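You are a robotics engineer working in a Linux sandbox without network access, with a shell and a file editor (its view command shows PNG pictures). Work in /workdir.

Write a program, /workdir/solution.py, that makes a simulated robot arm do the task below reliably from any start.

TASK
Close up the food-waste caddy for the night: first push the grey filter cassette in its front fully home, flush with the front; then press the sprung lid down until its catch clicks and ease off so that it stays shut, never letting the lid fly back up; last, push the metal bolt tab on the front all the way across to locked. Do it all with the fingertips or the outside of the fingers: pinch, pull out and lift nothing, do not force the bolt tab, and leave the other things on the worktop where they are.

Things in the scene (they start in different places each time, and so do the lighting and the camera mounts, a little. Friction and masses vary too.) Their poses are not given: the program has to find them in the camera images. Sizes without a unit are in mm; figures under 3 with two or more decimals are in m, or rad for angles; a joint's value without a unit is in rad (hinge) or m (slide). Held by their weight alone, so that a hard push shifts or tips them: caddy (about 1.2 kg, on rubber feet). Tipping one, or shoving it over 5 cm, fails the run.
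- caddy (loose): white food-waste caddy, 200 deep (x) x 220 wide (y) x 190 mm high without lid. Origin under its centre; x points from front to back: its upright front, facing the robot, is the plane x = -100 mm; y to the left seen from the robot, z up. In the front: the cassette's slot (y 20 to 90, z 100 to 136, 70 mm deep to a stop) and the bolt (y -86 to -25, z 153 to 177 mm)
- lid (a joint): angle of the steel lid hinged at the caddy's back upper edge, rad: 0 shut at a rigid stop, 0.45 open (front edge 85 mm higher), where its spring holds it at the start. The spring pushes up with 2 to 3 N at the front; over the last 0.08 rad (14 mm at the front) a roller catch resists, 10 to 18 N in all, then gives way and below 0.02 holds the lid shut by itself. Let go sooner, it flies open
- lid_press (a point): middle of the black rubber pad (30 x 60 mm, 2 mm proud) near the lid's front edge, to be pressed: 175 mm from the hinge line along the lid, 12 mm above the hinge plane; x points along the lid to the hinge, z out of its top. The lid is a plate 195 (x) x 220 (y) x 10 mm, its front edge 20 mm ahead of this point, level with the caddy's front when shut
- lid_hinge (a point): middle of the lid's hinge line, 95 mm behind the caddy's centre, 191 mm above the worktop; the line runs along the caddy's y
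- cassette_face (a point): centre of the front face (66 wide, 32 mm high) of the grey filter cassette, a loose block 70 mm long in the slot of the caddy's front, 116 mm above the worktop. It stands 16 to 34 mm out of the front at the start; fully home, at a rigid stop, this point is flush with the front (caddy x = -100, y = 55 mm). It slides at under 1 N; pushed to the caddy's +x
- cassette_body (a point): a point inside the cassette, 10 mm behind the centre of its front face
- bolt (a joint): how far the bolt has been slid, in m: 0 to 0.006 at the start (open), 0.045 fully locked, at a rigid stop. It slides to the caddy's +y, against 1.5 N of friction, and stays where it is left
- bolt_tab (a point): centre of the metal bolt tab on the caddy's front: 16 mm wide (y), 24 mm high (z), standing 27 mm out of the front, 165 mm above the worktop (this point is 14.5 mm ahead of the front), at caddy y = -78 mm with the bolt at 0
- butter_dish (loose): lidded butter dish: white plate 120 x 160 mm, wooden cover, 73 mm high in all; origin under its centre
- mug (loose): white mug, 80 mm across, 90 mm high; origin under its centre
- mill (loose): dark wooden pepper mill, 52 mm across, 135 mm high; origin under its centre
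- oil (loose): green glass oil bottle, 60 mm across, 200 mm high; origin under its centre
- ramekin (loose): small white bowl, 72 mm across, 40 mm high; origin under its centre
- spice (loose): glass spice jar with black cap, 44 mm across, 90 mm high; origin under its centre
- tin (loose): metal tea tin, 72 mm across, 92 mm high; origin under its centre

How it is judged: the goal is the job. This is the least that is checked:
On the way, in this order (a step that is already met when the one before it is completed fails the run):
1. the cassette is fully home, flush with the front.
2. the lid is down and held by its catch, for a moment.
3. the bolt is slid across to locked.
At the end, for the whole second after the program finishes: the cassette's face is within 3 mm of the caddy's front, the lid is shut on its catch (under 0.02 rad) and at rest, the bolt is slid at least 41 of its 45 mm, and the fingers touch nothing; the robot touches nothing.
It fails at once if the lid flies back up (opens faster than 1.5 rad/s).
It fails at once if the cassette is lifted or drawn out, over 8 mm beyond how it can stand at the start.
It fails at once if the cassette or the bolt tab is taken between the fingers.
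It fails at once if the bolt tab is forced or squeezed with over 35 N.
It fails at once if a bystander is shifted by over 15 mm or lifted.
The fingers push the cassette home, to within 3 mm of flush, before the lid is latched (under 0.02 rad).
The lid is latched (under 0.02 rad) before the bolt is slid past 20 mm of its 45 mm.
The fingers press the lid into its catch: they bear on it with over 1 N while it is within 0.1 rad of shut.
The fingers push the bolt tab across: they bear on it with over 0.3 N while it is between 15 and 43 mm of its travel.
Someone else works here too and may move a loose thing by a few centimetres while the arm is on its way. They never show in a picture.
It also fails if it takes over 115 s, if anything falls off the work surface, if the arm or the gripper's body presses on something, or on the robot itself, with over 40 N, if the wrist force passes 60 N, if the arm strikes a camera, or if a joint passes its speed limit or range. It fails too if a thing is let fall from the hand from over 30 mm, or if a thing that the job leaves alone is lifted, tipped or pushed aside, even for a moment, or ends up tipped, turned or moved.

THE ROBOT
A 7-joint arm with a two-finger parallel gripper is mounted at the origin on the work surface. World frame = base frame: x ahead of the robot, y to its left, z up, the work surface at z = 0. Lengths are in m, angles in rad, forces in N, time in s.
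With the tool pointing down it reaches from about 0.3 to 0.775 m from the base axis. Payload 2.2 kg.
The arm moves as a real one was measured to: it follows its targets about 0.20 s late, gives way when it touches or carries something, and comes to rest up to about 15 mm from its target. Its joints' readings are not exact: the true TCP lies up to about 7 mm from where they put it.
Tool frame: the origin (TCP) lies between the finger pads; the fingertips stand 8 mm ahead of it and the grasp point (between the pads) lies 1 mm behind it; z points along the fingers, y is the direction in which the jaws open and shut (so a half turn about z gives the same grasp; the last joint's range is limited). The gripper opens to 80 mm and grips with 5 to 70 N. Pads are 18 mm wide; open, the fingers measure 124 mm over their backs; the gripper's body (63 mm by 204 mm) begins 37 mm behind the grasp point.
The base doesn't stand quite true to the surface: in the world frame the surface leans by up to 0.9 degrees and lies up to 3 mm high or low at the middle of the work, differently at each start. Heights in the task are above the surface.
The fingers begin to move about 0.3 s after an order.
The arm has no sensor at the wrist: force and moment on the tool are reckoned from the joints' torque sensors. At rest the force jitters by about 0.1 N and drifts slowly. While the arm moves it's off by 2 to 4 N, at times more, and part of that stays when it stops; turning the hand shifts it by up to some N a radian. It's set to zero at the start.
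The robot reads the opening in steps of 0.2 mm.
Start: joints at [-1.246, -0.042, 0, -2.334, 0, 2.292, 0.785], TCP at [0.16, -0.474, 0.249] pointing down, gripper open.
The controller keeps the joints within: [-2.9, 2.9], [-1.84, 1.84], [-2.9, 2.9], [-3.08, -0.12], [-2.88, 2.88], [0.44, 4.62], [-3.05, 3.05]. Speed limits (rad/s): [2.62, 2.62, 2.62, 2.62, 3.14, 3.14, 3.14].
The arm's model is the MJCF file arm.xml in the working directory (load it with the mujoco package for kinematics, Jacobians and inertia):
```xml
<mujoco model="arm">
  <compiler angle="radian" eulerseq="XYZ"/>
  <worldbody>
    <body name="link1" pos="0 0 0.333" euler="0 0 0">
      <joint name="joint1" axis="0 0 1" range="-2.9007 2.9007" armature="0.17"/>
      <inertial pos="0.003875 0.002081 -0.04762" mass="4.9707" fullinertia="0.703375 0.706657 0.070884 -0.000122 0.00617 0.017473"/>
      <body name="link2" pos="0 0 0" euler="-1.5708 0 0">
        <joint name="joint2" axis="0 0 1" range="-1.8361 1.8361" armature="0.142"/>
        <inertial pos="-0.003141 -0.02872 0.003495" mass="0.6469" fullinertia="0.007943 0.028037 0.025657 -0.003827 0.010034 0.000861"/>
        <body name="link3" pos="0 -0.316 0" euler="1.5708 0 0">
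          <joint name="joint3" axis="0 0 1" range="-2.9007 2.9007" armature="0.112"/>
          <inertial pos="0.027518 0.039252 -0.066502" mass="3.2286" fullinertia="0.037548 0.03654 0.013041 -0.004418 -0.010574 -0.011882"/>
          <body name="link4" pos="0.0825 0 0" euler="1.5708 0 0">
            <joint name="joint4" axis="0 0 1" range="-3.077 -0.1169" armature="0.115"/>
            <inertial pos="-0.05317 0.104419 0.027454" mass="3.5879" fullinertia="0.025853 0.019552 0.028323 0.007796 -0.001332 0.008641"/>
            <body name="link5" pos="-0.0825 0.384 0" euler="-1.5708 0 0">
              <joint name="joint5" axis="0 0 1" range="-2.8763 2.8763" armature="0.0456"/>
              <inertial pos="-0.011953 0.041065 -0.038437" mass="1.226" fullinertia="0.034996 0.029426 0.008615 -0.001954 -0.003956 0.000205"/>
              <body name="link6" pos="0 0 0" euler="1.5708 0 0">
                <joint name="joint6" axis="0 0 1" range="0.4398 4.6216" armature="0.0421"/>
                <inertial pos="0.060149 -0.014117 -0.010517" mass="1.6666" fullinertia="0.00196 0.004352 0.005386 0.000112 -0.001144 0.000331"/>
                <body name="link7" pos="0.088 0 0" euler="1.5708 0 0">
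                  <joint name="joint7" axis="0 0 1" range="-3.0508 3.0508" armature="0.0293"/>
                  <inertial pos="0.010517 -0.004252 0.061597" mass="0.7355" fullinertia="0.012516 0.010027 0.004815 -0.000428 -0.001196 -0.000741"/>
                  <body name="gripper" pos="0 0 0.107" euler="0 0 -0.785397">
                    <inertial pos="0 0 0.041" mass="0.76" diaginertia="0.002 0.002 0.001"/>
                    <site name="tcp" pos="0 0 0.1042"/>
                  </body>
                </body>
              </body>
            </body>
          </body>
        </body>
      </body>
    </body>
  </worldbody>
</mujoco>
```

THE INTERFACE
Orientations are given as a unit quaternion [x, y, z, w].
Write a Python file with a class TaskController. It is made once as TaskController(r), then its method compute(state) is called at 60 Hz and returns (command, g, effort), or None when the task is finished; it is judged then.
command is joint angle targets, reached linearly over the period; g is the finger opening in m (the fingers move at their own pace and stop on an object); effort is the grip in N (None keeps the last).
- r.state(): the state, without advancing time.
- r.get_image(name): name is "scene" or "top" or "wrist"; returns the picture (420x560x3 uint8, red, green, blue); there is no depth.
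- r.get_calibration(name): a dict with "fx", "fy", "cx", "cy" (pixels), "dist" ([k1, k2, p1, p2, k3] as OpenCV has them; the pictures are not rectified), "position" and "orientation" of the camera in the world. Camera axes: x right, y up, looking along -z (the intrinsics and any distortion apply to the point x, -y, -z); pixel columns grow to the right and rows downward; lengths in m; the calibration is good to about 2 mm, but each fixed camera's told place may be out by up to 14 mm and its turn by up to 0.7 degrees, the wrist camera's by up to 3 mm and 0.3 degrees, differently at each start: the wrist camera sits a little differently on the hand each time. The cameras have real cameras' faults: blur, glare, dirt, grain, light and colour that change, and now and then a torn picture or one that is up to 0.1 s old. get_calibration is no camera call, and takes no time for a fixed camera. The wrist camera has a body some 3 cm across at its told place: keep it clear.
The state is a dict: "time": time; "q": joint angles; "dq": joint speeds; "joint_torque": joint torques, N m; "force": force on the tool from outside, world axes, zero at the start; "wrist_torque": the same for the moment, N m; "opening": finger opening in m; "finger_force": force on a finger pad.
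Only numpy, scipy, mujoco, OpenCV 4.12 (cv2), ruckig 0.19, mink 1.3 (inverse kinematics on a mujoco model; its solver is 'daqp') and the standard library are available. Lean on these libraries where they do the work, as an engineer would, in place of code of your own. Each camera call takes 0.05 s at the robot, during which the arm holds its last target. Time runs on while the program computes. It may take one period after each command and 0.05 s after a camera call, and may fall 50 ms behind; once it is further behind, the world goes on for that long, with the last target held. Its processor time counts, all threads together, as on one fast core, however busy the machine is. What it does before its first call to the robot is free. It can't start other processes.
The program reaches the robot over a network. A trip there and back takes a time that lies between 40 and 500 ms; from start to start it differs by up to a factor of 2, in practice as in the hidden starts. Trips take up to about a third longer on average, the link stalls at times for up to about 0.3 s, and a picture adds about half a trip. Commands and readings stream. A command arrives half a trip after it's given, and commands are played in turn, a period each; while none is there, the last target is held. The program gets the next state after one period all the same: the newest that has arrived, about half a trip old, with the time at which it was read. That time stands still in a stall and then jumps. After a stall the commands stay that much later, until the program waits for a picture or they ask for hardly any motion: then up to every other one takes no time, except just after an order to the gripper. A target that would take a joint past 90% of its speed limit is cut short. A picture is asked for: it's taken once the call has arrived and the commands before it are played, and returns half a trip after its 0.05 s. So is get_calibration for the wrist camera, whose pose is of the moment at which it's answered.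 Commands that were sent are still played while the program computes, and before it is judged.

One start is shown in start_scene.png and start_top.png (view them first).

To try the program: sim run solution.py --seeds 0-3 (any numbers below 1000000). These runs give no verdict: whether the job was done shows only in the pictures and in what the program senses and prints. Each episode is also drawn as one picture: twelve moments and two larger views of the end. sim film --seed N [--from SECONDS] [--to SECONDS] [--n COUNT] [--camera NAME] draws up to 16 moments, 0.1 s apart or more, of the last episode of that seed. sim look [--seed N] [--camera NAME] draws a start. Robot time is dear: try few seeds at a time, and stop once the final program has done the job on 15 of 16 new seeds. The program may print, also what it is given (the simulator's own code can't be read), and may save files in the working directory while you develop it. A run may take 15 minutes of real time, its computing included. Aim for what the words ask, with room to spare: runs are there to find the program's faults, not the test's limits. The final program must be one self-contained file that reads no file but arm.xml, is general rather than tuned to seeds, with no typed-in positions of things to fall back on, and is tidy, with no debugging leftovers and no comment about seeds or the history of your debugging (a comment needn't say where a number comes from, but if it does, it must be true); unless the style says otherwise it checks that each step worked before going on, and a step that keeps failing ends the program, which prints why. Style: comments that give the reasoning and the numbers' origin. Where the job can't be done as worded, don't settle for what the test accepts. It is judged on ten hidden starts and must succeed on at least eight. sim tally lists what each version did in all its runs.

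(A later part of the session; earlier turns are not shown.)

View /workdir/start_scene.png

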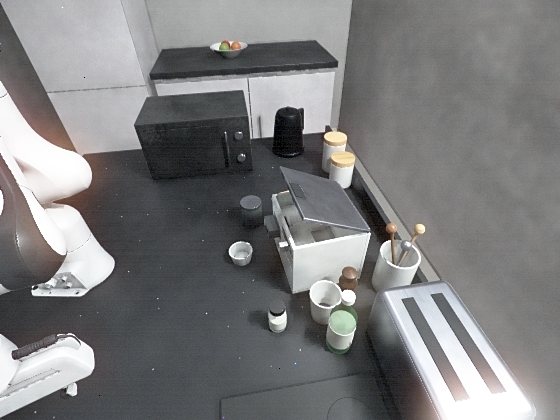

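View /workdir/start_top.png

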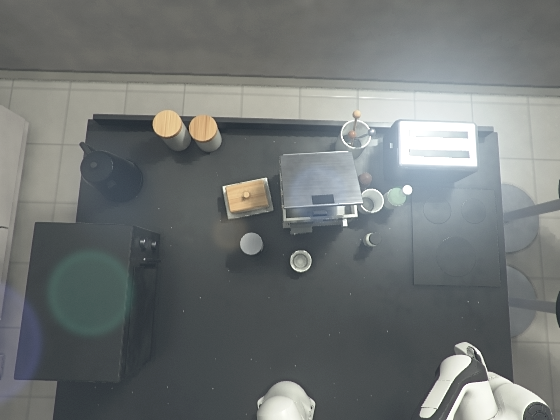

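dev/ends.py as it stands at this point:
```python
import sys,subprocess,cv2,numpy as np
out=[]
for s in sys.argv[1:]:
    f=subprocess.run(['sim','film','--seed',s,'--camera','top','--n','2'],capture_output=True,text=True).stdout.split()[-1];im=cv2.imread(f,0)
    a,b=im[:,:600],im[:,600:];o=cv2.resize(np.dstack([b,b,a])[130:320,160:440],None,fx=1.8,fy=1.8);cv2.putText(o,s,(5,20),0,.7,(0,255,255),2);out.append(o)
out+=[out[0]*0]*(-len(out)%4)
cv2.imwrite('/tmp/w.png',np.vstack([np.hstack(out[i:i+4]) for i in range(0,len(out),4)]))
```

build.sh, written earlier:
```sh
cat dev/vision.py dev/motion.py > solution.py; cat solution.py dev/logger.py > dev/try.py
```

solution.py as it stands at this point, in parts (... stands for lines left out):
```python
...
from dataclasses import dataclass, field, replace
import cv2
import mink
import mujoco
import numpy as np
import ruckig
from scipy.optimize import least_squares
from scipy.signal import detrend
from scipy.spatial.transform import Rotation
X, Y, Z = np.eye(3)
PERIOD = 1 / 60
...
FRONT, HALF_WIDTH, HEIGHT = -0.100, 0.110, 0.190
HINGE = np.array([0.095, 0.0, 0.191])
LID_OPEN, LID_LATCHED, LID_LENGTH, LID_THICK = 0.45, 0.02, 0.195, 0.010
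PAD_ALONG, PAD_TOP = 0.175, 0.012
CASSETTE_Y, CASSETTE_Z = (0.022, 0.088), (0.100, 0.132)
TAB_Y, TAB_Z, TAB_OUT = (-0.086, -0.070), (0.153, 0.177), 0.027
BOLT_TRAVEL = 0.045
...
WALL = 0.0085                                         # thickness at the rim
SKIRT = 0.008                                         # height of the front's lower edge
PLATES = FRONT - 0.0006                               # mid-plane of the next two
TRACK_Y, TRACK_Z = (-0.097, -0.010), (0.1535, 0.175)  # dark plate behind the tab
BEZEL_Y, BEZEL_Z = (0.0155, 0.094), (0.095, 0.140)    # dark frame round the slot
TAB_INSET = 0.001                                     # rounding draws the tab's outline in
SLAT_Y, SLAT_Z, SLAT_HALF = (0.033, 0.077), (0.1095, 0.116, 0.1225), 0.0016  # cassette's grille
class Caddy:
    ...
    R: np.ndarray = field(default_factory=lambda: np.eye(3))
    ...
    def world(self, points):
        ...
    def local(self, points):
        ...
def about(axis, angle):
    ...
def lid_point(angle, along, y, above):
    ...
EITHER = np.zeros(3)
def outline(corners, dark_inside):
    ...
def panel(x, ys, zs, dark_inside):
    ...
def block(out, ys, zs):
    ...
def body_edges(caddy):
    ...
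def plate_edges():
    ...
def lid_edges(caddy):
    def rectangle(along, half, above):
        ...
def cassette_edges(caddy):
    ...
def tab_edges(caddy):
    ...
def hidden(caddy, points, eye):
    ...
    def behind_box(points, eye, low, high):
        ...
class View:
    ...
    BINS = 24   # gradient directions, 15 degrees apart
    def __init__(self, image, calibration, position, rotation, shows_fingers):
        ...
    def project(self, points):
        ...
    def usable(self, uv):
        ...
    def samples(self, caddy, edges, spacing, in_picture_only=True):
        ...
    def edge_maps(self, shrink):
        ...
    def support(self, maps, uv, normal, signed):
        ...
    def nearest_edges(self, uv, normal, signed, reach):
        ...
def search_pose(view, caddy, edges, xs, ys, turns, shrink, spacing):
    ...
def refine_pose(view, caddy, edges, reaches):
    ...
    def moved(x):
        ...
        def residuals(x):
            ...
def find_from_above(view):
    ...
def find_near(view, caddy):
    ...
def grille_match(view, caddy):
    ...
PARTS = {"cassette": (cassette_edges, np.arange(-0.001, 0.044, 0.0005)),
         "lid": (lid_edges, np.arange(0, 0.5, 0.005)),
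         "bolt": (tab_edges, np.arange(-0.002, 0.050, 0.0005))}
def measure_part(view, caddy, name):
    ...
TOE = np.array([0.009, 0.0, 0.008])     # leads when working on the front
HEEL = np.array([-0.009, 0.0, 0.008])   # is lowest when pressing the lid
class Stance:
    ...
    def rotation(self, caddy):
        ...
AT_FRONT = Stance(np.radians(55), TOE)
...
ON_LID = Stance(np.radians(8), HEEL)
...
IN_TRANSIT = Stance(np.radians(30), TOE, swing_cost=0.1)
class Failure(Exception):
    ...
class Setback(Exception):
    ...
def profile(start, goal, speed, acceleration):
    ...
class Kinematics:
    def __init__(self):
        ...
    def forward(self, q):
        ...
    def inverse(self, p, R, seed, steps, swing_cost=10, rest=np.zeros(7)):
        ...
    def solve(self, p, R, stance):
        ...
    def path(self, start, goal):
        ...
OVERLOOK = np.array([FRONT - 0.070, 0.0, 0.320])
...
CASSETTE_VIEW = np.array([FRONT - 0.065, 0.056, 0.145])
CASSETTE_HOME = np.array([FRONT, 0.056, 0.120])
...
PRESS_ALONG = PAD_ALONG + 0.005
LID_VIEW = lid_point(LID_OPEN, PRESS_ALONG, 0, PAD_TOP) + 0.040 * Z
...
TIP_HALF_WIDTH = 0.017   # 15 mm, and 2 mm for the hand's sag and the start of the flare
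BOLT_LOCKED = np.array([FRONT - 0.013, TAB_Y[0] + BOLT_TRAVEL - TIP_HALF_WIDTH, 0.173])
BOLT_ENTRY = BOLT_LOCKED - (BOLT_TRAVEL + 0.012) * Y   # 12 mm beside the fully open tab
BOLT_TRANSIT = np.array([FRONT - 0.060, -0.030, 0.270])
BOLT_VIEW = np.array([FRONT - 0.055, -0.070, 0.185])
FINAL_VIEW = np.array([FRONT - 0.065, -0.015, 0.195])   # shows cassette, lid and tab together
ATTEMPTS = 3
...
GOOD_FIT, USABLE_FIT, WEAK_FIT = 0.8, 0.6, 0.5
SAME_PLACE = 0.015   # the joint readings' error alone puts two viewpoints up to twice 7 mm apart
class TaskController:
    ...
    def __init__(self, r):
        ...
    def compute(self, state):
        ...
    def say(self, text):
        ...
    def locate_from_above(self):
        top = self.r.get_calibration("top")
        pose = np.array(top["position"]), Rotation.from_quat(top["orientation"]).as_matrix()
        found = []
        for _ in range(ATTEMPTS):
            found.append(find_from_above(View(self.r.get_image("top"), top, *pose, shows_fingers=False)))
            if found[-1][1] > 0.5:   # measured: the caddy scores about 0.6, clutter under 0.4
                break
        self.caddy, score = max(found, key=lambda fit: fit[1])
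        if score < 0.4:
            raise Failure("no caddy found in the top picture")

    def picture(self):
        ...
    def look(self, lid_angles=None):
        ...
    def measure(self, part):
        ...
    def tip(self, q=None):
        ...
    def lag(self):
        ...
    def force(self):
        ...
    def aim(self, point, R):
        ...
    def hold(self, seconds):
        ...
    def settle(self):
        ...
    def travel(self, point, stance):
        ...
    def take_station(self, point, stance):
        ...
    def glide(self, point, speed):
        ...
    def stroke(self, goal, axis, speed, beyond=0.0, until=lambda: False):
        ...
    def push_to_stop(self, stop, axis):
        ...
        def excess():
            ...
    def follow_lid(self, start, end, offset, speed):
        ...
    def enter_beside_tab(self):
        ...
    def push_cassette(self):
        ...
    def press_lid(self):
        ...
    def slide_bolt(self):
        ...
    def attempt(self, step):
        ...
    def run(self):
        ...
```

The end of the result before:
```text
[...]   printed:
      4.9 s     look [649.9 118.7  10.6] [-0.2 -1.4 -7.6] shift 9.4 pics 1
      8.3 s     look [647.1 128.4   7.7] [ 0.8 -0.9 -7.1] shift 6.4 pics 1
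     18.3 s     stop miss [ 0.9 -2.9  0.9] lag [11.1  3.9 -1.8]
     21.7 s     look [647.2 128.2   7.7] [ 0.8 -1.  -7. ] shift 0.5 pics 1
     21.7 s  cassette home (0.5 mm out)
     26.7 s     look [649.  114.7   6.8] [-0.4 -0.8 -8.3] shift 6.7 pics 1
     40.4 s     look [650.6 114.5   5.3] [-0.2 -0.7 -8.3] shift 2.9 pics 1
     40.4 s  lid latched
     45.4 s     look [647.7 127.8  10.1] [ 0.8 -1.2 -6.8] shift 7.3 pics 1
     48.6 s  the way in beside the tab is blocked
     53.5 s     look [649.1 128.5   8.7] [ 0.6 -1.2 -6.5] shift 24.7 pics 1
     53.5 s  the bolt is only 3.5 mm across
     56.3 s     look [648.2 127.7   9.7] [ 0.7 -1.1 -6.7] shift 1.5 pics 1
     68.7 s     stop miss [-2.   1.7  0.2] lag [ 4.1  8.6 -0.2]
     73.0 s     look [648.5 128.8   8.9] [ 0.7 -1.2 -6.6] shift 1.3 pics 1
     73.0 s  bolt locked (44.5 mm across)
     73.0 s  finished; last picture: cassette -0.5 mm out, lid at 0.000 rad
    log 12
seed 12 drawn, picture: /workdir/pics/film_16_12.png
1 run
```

```bash
cd /workdir; sed -i 's/if found\[-1\]\[1\] > 0.5:   # measured.*/if found[-1][1] > 0.45:   # measured: the caddy scores 0.5 to 0.65, clutter up to 0.3/; s/if score < 0.4:/if score < 0.35:/' dev/motion.py; sh dev/build.sh; sed -n 1,330p solution.py | grep -n "" | sed -n '1,130p'; awk 'length>108' solution.py; wc -l solution.py; sim run solution.py --seeds 100-107
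```

```text
1:"""Close up the food-waste caddy: cassette home, lid latched, bolt across.
2:
3:Seeing. A wire-frame model of the caddy is matched to edges in the pictures.
4:The top camera finds it to a few centimetres. Before each push the wrist camera
5:measures it again from close by, through the same joint readings that steer the
6:fingers, so most of the readings' 7 mm error cancels and a caddy that someone
7:has moved is followed. After each push the wrist camera checks the result.
8:
9:Touching. The fingers stay shut, so nothing can get between them. The force
10:estimate is off by 2 to 4 N in motion, which is about what it takes to shift
11:the caddy. The arm, though, is a soft spring (measured: about 0.75 N/mm) with
12:smooth joint readings. So a stop is felt as the fingertip falling behind its
13:target, and limiting that lag limits the force, however slow the link is.
14:"""
15:from dataclasses import dataclass, field, replace
16:
17:import cv2
18:import mink
19:import mujoco
20:import numpy as np
21:import ruckig
22:from scipy.optimize import least_squares
23:from scipy.signal import detrend
24:from scipy.spatial.transform import Rotation
25:
26:X, Y, Z = np.eye(3)
27:PERIOD = 1 / 60
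28:
29:# ---------------------------------------------------------------------------
30:# The caddy, in its own frame (m, rad). From the task's description:
31:FRONT, HALF_WIDTH, HEIGHT = -0.100, 0.110, 0.190
32:HINGE = np.array([0.095, 0.0, 0.191])
33:LID_OPEN, LID_LATCHED, LID_LENGTH, LID_THICK = 0.45, 0.02, 0.195, 0.010
34:PAD_ALONG, PAD_TOP = 0.175, 0.012
35:CASSETTE_Y, CASSETTE_Z = (0.022, 0.088), (0.100, 0.132)
36:TAB_Y, TAB_Z, TAB_OUT = (-0.086, -0.070), (0.153, 0.177), 0.027
37:BOLT_TRAVEL = 0.045
38:# Not in the description, so measured in wrist pictures:
39:WALL = 0.0085                                         # thickness at the rim
40:SKIRT = 0.008                                         # height of the front's lower edge
41:PLATES = FRONT - 0.0006                               # mid-plane of the next two
42:TRACK_Y, TRACK_Z = (-0.097, -0.010), (0.1535, 0.175)  # dark plate behind the tab
43:BEZEL_Y, BEZEL_Z = (0.0155, 0.094), (0.095, 0.140)    # dark frame round the slot
44:TAB_INSET = 0.001                                     # rounding draws the tab's outline in
45:SLAT_Y, SLAT_Z, SLAT_HALF = (0.033, 0.077), (0.1095, 0.116, 0.1225), 0.0016  # cassette's grille
46:
47:
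48:@dataclass(frozen=True)
49:class Caddy:
50:    """The caddy's pose in the world and the state of its three moving parts."""
51:    p: np.ndarray = field(default_factory=lambda: np.zeros(3))
52:    R: np.ndarray = field(default_factory=lambda: np.eye(3))
53:    lid: float = LID_OPEN
54:    cassette: float = 0.025   # how far it stands out; middle of the stated range
55:    bolt: float = 0.003       # likewise
56:
57:    def world(self, points):
58:        return self.p + np.asarray(points) @ self.R.T
59:
60:    def local(self, points):
61:        return (np.asarray(points) - self.p) @ self.R
62:
63:
64:def about(axis, angle):
65:    return Rotation.from_rotvec(axis * angle).as_matrix()
66:
67:
68:def lid_point(angle, along, y, above):
69:    """A point of the lid, given by its distance from the hinge and above the hinge plane."""
70:    return HINGE + about(Y, angle) @ [-along, y, above]
71:
72:
73:# ---------------------------------------------------------------------------
74:# Edge model. An edge is (start, end, dark): `dark` points to the side that is
75:# darker in any light, and is zero where that depends on light or background.
76:EITHER = np.zeros(3)
77:
78:
79:def outline(corners, dark_inside):
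80:    corners = np.array(corners)
81:    sides = zip(corners, np.roll(corners, -1, axis=0))
82:    return [(a, b, corners.mean(0) - (a + b) / 2 if dark_inside else EITHER) for a, b in sides]
83:
84:
85:def panel(x, ys, zs, dark_inside):
86:    """The outline of a rectangle parallel to the front."""
87:    return outline([(x, ys[i], zs[j]) for i, j in ((0, 0), (1, 0), (1, 1), (0, 1))], dark_inside)
88:
89:
90:def block(out, ys, zs):
91:    """The edges of a block that stands out of the front."""
92:    return panel(FRONT - out, ys, zs, False) + [
93:        ((FRONT - out, y, z), (FRONT, y, z), EITHER) for y in ys for z in zs if out > 0.005]
94:
95:
96:def body_edges(caddy):
97:    w, inner = HALF_WIDTH, HALF_WIDTH - WALL
98:    edges = [((FRONT, -w, SKIRT), (FRONT, w, SKIRT), -Z)]
99:    edges += [((FRONT, s * w, SKIRT), (FRONT, s * w, HEIGHT), EITHER) for s in (-1, 1)]
100:    if caddy.lid > LID_OPEN / 2:   # the rim shows only under an open lid
101:        edges.append(((FRONT + WALL, -inner, HEIGHT), (FRONT + WALL, inner, HEIGHT), X))
102:        for s in (-1, 1):
103:            edges.append(((FRONT, s * w, HEIGHT), (0, s * w, HEIGHT), s * Y))
104:            edges.append(((FRONT + WALL, s * inner, HEIGHT), (0, s * inner, HEIGHT), -s * Y))
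105:    return edges
106:
107:
108:def plate_edges():
109:    return panel(PLATES, TRACK_Y, TRACK_Z, True) + panel(PLATES, BEZEL_Y, BEZEL_Z, True)
110:
111:
112:def lid_edges(caddy):
113:    def rectangle(along, half, above):
114:        return [lid_point(caddy.lid, along[i], s * half, above)
115:                for i, s in ((0, -1), (1, -1), (1, 1), (0, 1))]
116:    pad = rectangle((PAD_ALONG - 0.015, PAD_ALONG + 0.015), 0.030, PAD_TOP)
117:    return outline(pad, True) + outline(rectangle((0, LID_LENGTH), HALF_WIDTH, LID_THICK), False)
118:
119:
120:def cassette_edges(caddy):
121:    edges = block(caddy.cassette, CASSETTE_Y, CASSETTE_Z)
122:    for z in SLAT_Z:
123:        edges += panel(FRONT - caddy.cassette, SLAT_Y, (z - SLAT_HALF, z + SLAT_HALF), True)[::2]
124:    return edges
125:
126:
127:def tab_edges(caddy):
128:    inset = np.array([TAB_INSET, -TAB_INSET])
129:    return block(TAB_OUT - TAB_INSET, TAB_Y + inset + caddy.bolt, TAB_Z + inset)
130:
729 solution.py
seed 100: ran (68.3 s, 2.55 s of it while the program computed)
  peaks (forces smoothed over 0.04 s; joint_speed as a share of its limit): {'wrist_N': 22.15, 'joint_speed': 0.35}
  printed:
     23.0 s  cassette home (0.5 mm out)
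     42.7 s  lid latched
     65.0 s  bolt locked (45.5 mm across)
     65.0 s  finished; last picture: cassette 0.0 mm out, lid at 0.000 rad
seed 101: ran (66.28 s, 2.58 s of it while the program computed)
  peaks (forces smoothed over 0.04 s; joint_speed as a share of its limit): {'wrist_N': 20.14, 'joint_speed': 0.35}
  printed:
     21.9 s  cassette home (0.5 mm out)
     41.4 s  lid latched
     63.1 s  bolt locked (45.0 mm across)
     63.1 s  finished; last picture: cassette 0.0 mm out, lid at 0.000 rad
seed 102: ran (66.78 s, 2.88 s of it while the program computed)
  peaks (forces smoothed over 0.04 s; joint_speed as a share of its limit): {'wrist_N': 21.42, 'joint_speed': 0.35}
  printed:
     21.8 s  cassette home (0.5 mm out)
     41.3 s  lid latched
     63.3 s  bolt locked (44.0 mm across)
     63.3 s  finished; last picture: cassette -0.5 mm out, lid at 0.000 rad
seed 103: ran (67.4 s, 2.65 s of it while the program computed)
  peaks (forces smoothed over 0.04 s; joint_speed as a share of its limit): {'wrist_N': 20.56, 'joint_speed': 0.34}
  printed:
     22.1 s  cassette home (0.5 mm out)
     41.3 s  lid latched
     64.2 s  bolt locked (44.0 mm across)
     64.2 s  finished; last picture: cassette 0.0 mm out, lid at 0.000 rad
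seed 104: ran (66.8 s, 2.48 s of it while the program computed)
  peaks (forces smoothed over 0.04 s; joint_speed as a share of its limit): {'wrist_N': 19.77, 'joint_speed': 0.35}
  printed:
     22.4 s  cassette home (0.5 mm out)
     41.6 s  lid latched
     63.5 s  bolt locked (44.5 mm across)
     63.5 s  finished; last picture: cassette 0.0 mm out, lid at 0.000 rad
seed 105: ran (69.18 s, 2.75 s of it while the program computed)
  peaks (forces smoothed over 0.04 s; joint_speed as a share of its limit): {'wrist_N': 20.96, 'joint_speed': 0.36}
  printed:
     22.6 s  cassette home (0.5 mm out)
     42.4 s  lid latched
     65.6 s  bolt locked (45.0 mm across)
     65.6 s  finished; last picture: cassette -0.5 mm out, lid at 0.000 rad
seed 106: ran (63.82 s, 2.74 s of it while the program computed)
  peaks (forces smoothed over 0.04 s; joint_speed as a share of its limit): {'wrist_N': 20.51, 'joint_speed': 0.35}
  printed:
     20.8 s  cassette home (0.5 mm out)
     39.6 s  lid latched
     60.8 s  bolt locked (45.0 mm across)
     60.8 s  finished; last picture: cassette -0.5 mm out, lid at 0.000 rad
seed 107: ran (68.24 s, 3.77 s of it while the program computed)
  peaks (forces smoothed over 0.04 s; joint_speed as a share of its limit): {'wrist_N': 21.53, 'joint_speed': 0.35}
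  printed:
     24.8 s  cassette home (0.5 mm out)
     43.8 s  lid latched
     65.1 s  bolt locked (46.0 mm across)
     65.1 s  finished; last picture: cassette -0.5 mm out, lid at 0.000 rad
seed 100 drawn, picture: /workdir/pics/film_24_100.png
seed 101 drawn, picture: /workdir/pics/film_24_101.png
seed 102 drawn, picture: /workdir/pics/film_24_102.png
seed 103 drawn, picture: /workdir/pics/film_24_103.png
seed 104 drawn, picture: /workdir/pics/film_24_104.png
seed 105 drawn, picture: /workdir/pics/film_24_105.png
seed 106 drawn, picture: /workdir/pics/film_24_106.png
seed 107 drawn, picture: /workdir/pics/film_24_107.png
8 run
```

```bash
cd /workdir; cp solution.py /tmp/prev.py; sed -i 's/^# darker in any light, and is zero where that depends on light or background./# normally darker, and is zero where that often changes with light or background./' dev/vision.py; sh dev/build.sh; python -c "
import ast;print('same code:',ast.dump(ast.parse(open('solution.py').read()))==ast.dump(ast.parse(open('/tmp/prev.py').read())))"; sim run solution.py --seeds 108-115 | grep -v drawn; python dev/ends.py $(seq 100 115)
python - <<'E'
import cv2,glob,numpy as np
o=[]
for s in range(100,116):
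    im=cv2.imread(sorted(glob.glob(f'pics/film_*_{s}.png'))[-1])[675:,:600];im=cv2.resize(im,(480,360),interpolation=cv2.INTER_AREA);cv2.putText(im,str(s),(400,25),0,.8,(0,255,255),2);o.append(im)
cv2.imwrite('/tmp/e.png',np.vstack([np.hstack(o[i:i+4]) for i in range(0,16,4)]))
E
sim film --seed 100 --from 36 --to 39.75 --n 16 --camera scene; sim tally
```

View /tmp/e.png

View /tmp/w.png

```text
same code: True
seed 108: ran (63.33 s, 2.59 s of it while the program computed)
  peaks (forces smoothed over 0.04 s; joint_speed as a share of its limit): {'wrist_N': 19.14, 'joint_speed': 0.35}
  printed:
     21.2 s  cassette home (0.5 mm out)
     39.5 s  lid latched
     60.2 s  bolt locked (44.0 mm across)
     60.2 s  finished; last picture: cassette -0.5 mm out, lid at 0.000 rad
seed 109: ran (65.85 s, 2.86 s of it while the program computed)
  peaks (forces smoothed over 0.04 s; joint_speed as a share of its limit): {'wrist_N': 22.21, 'joint_speed': 0.35}
  printed:
     21.2 s  cassette home (0.5 mm out)
     40.2 s  lid latched
     62.4 s  bolt locked (45.0 mm across)
     62.4 s  finished; last picture: cassette -0.5 mm out, lid at 0.000 rad
seed 110: ran (67.52 s, 2.71 s of it while the program computed)
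  peaks (forces smoothed over 0.04 s; joint_speed as a share of its limit): {'wrist_N': 20.67, 'joint_speed': 0.35}
  printed:
     22.4 s  cassette home (0.5 mm out)
     42.2 s  lid latched
     64.1 s  bolt locked (44.0 mm across)
     64.1 s  finished; last picture: cassette -0.5 mm out, lid at 0.000 rad
seed 111: ran (63.74 s, 2.64 s of it while the program computed)
  peaks (forces smoothed over 0.04 s; joint_speed as a share of its limit): {'wrist_N': 19.52, 'joint_speed': 0.35}
  printed:
     20.6 s  cassette home (0.5 mm out)
     39.2 s  lid latched
     60.7 s  bolt locked (43.5 mm across)
     60.7 s  finished; last picture: cassette 0.0 mm out, lid at 0.000 rad
seed 112: ran (68.31 s, 3.15 s of it while the program computed)
  peaks (forces smoothed over 0.04 s; joint_speed as a share of its limit): {'wrist_N': 20.35, 'joint_speed': 0.37}
  printed:
     22.8 s  cassette home (0.5 mm out)
     42.0 s  lid latched
     65.0 s  bolt locked (44.0 mm across)
     65.0 s  finished; last picture: cassette -0.5 mm out, lid at 0.000 rad
seed 113: ran (67.58 s, 2.44 s of it while the program computed)
  peaks (forces smoothed over 0.04 s; joint_speed as a share of its limit): {'wrist_N': 19.46, 'joint_speed': 0.34}
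  printed:
     21.6 s  cassette home (0.5 mm out)
     41.4 s  lid latched
     64.2 s  bolt locked (45.5 mm across)
     64.2 s  finished; last picture: cassette -0.5 mm out, lid at 0.000 rad
seed 114: ran (67.48 s, 3.15 s of it while the program computed)
  peaks (forces smoothed over 0.04 s; joint_speed as a share of its limit): {'wrist_N': 18.38, 'joint_speed': 0.34}
  printed:
     21.2 s  cassette home (0.5 mm out)
     42.2 s  lid latched
     64.2 s  bolt locked (45.0 mm across)
     64.2 s  finished; last picture: cassette -0.5 mm out, lid at 0.000 rad
seed 115: ran (68.55 s, 3.22 s of it while the program computed)
  peaks (forces smoothed over 0.04 s; joint_speed as a share of its limit): {'wrist_N': 19.48, 'joint_speed': 0.35}
  printed:
     21.5 s  cassette home (0.5 mm out)
     41.0 s  lid latched
     65.3 s  bolt locked (43.5 mm across)
     65.3 s  finished; last picture: cassette 0.0 mm out, lid at 0.000 rad
8 run
picture: /workdir/pics/part_28_100.png
version 1, dev/p0.py: 1 runs, on seeds 0; peak wrist force 0 N, highest fall 0 mm, largest shift of a thing to be left alone 0 mm
version 2, dev/p1.py: 2 runs, on seeds 0-1; peak wrist force 4 N, highest fall 0 mm, largest shift of a thing to be left alone 8 mm
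version 3, dev/try.py: 1 runs, on seeds 1; peak wrist force 23 N, highest fall 0 mm, largest shift of a thing to be left alone 0 mm
version 4, dev/try.py: 3 runs, on seeds 2-4; peak wrist force 22 N, highest fall 0 mm, largest shift of a thing to be left alone 0 mm
version 5, dev/try.py: 6 runs, on seeds 5-10; peak wrist force 22 N, highest fall 0 mm, largest shift of a thing to be left alone 0 mm
version 6, dev/tA.py: 1 runs, on seeds 11; peak wrist force 18 N, highest fall 0 mm, largest shift of a thing to be left alone 0 mm
version 7, dev/tB.py: 1 runs, on seeds 12; peak wrist force 21 N, highest fall 0 mm, largest shift of a thing to be left alone 0 mm
version 8, dev/tB.py: 1 runs, on seeds 12; peak wrist force 21 N, highest fall 0 mm, largest shift of a thing to be left alone 0 mm
version 9, solution.py: 8 runs, on seeds 100-107; peak wrist force 22 N, highest fall 0 mm, largest shift of a thing to be left alone 0 mm
version 10, solution.py as it stands: 8 runs, on seeds 108-115; peak wrist force 22 N, highest fall 0 mm, largest shift of a thing to be left alone 0 mm
```

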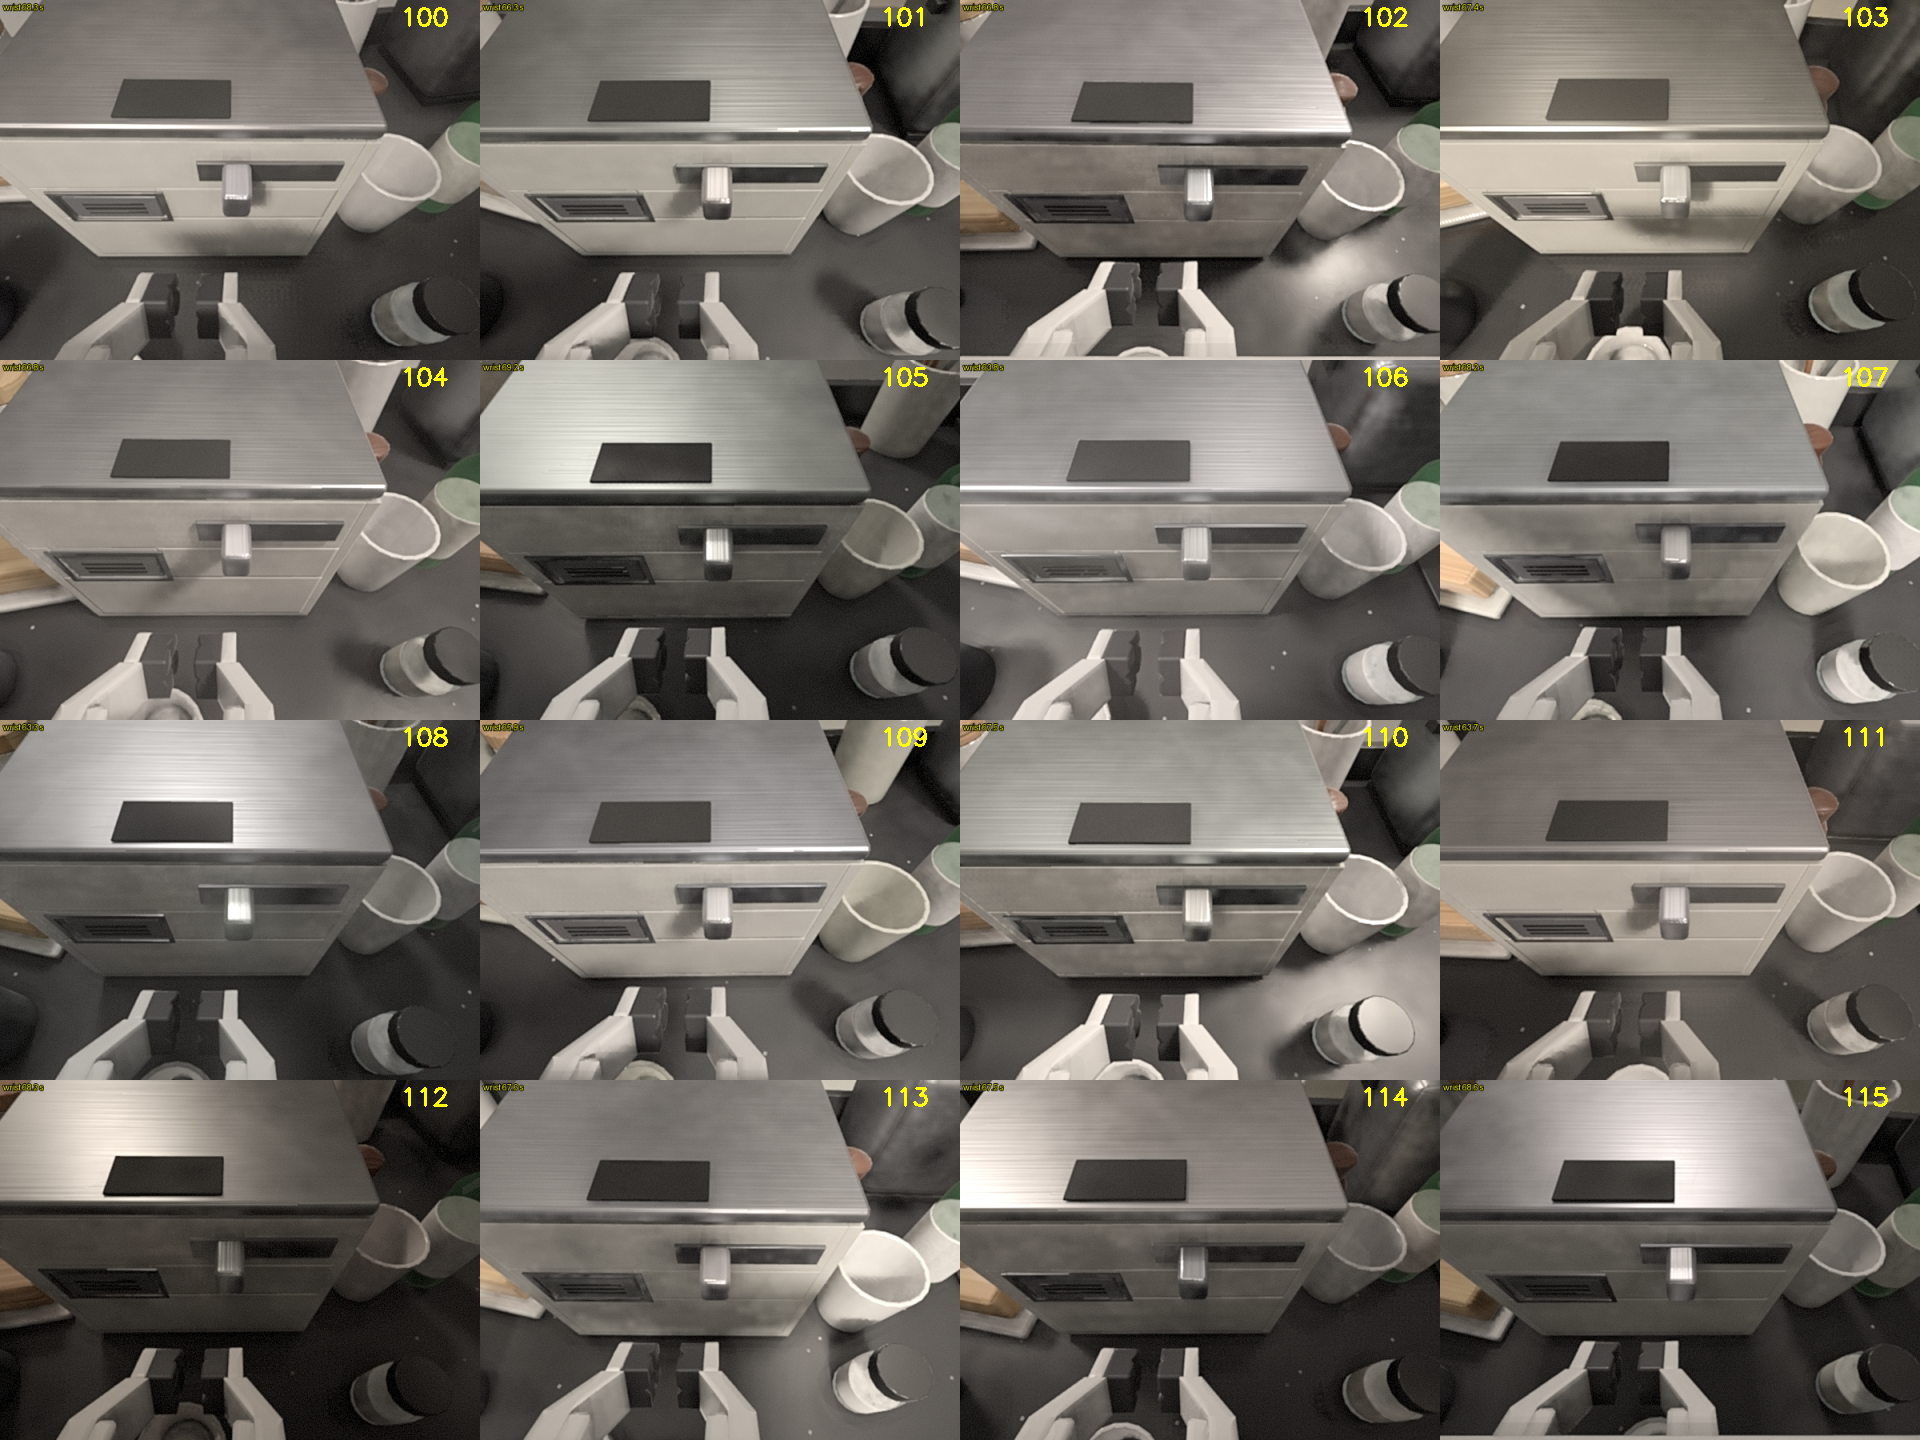

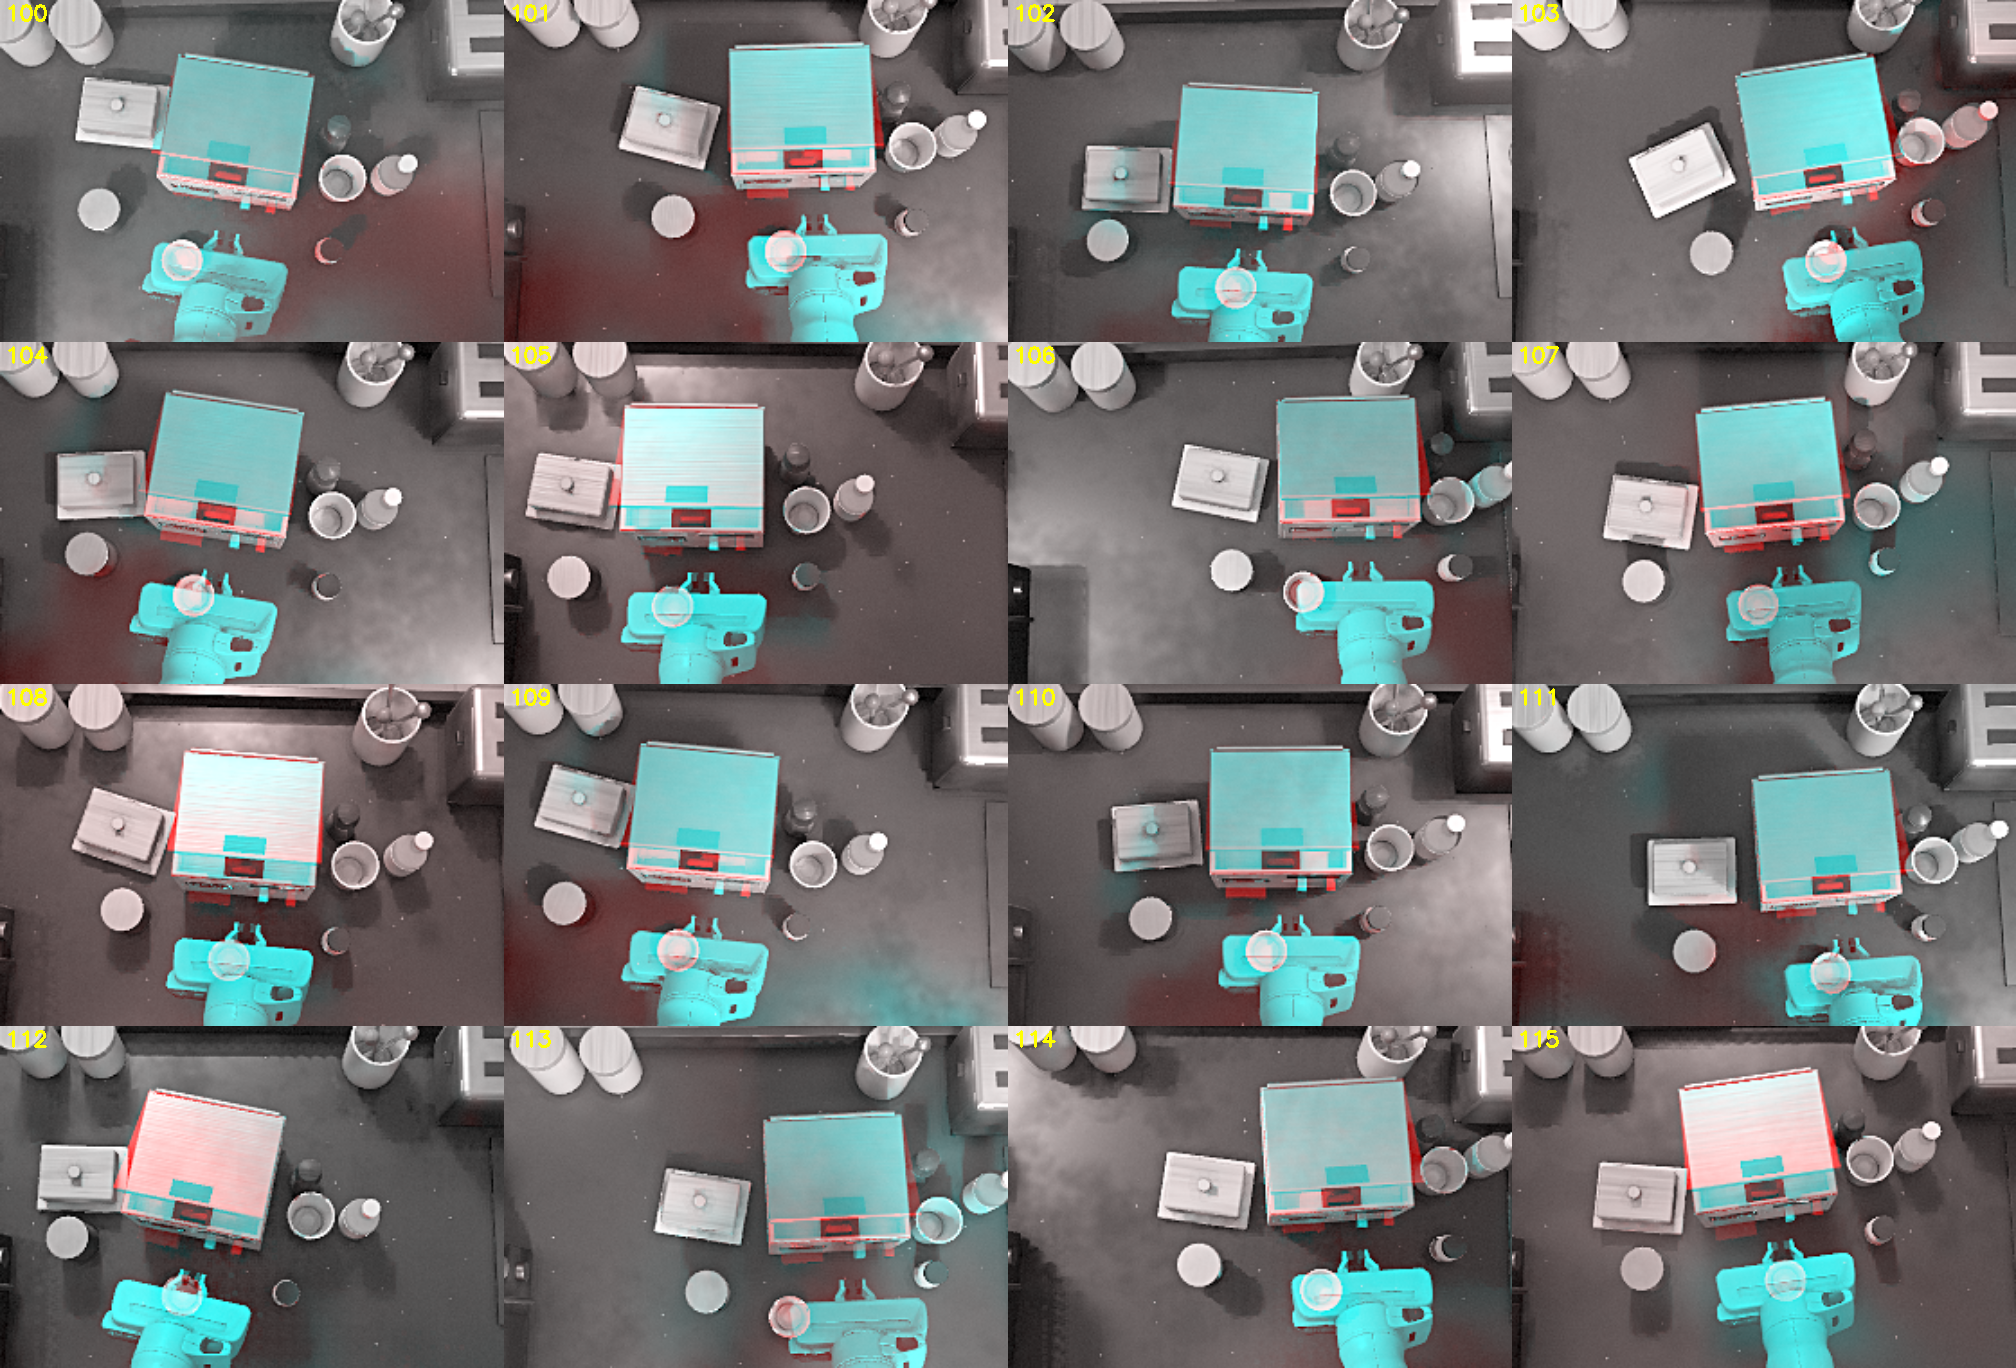

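View /workdir/pics/part_28_100.png

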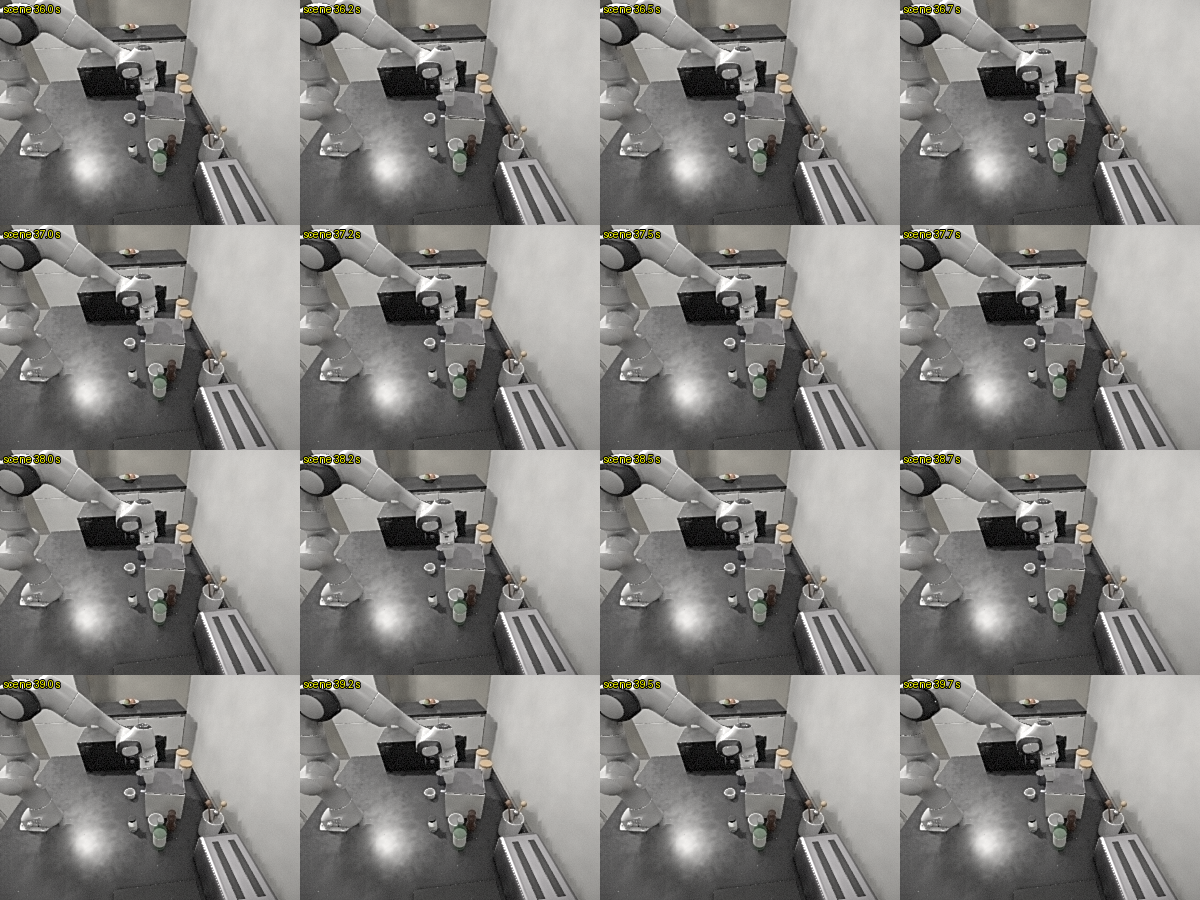

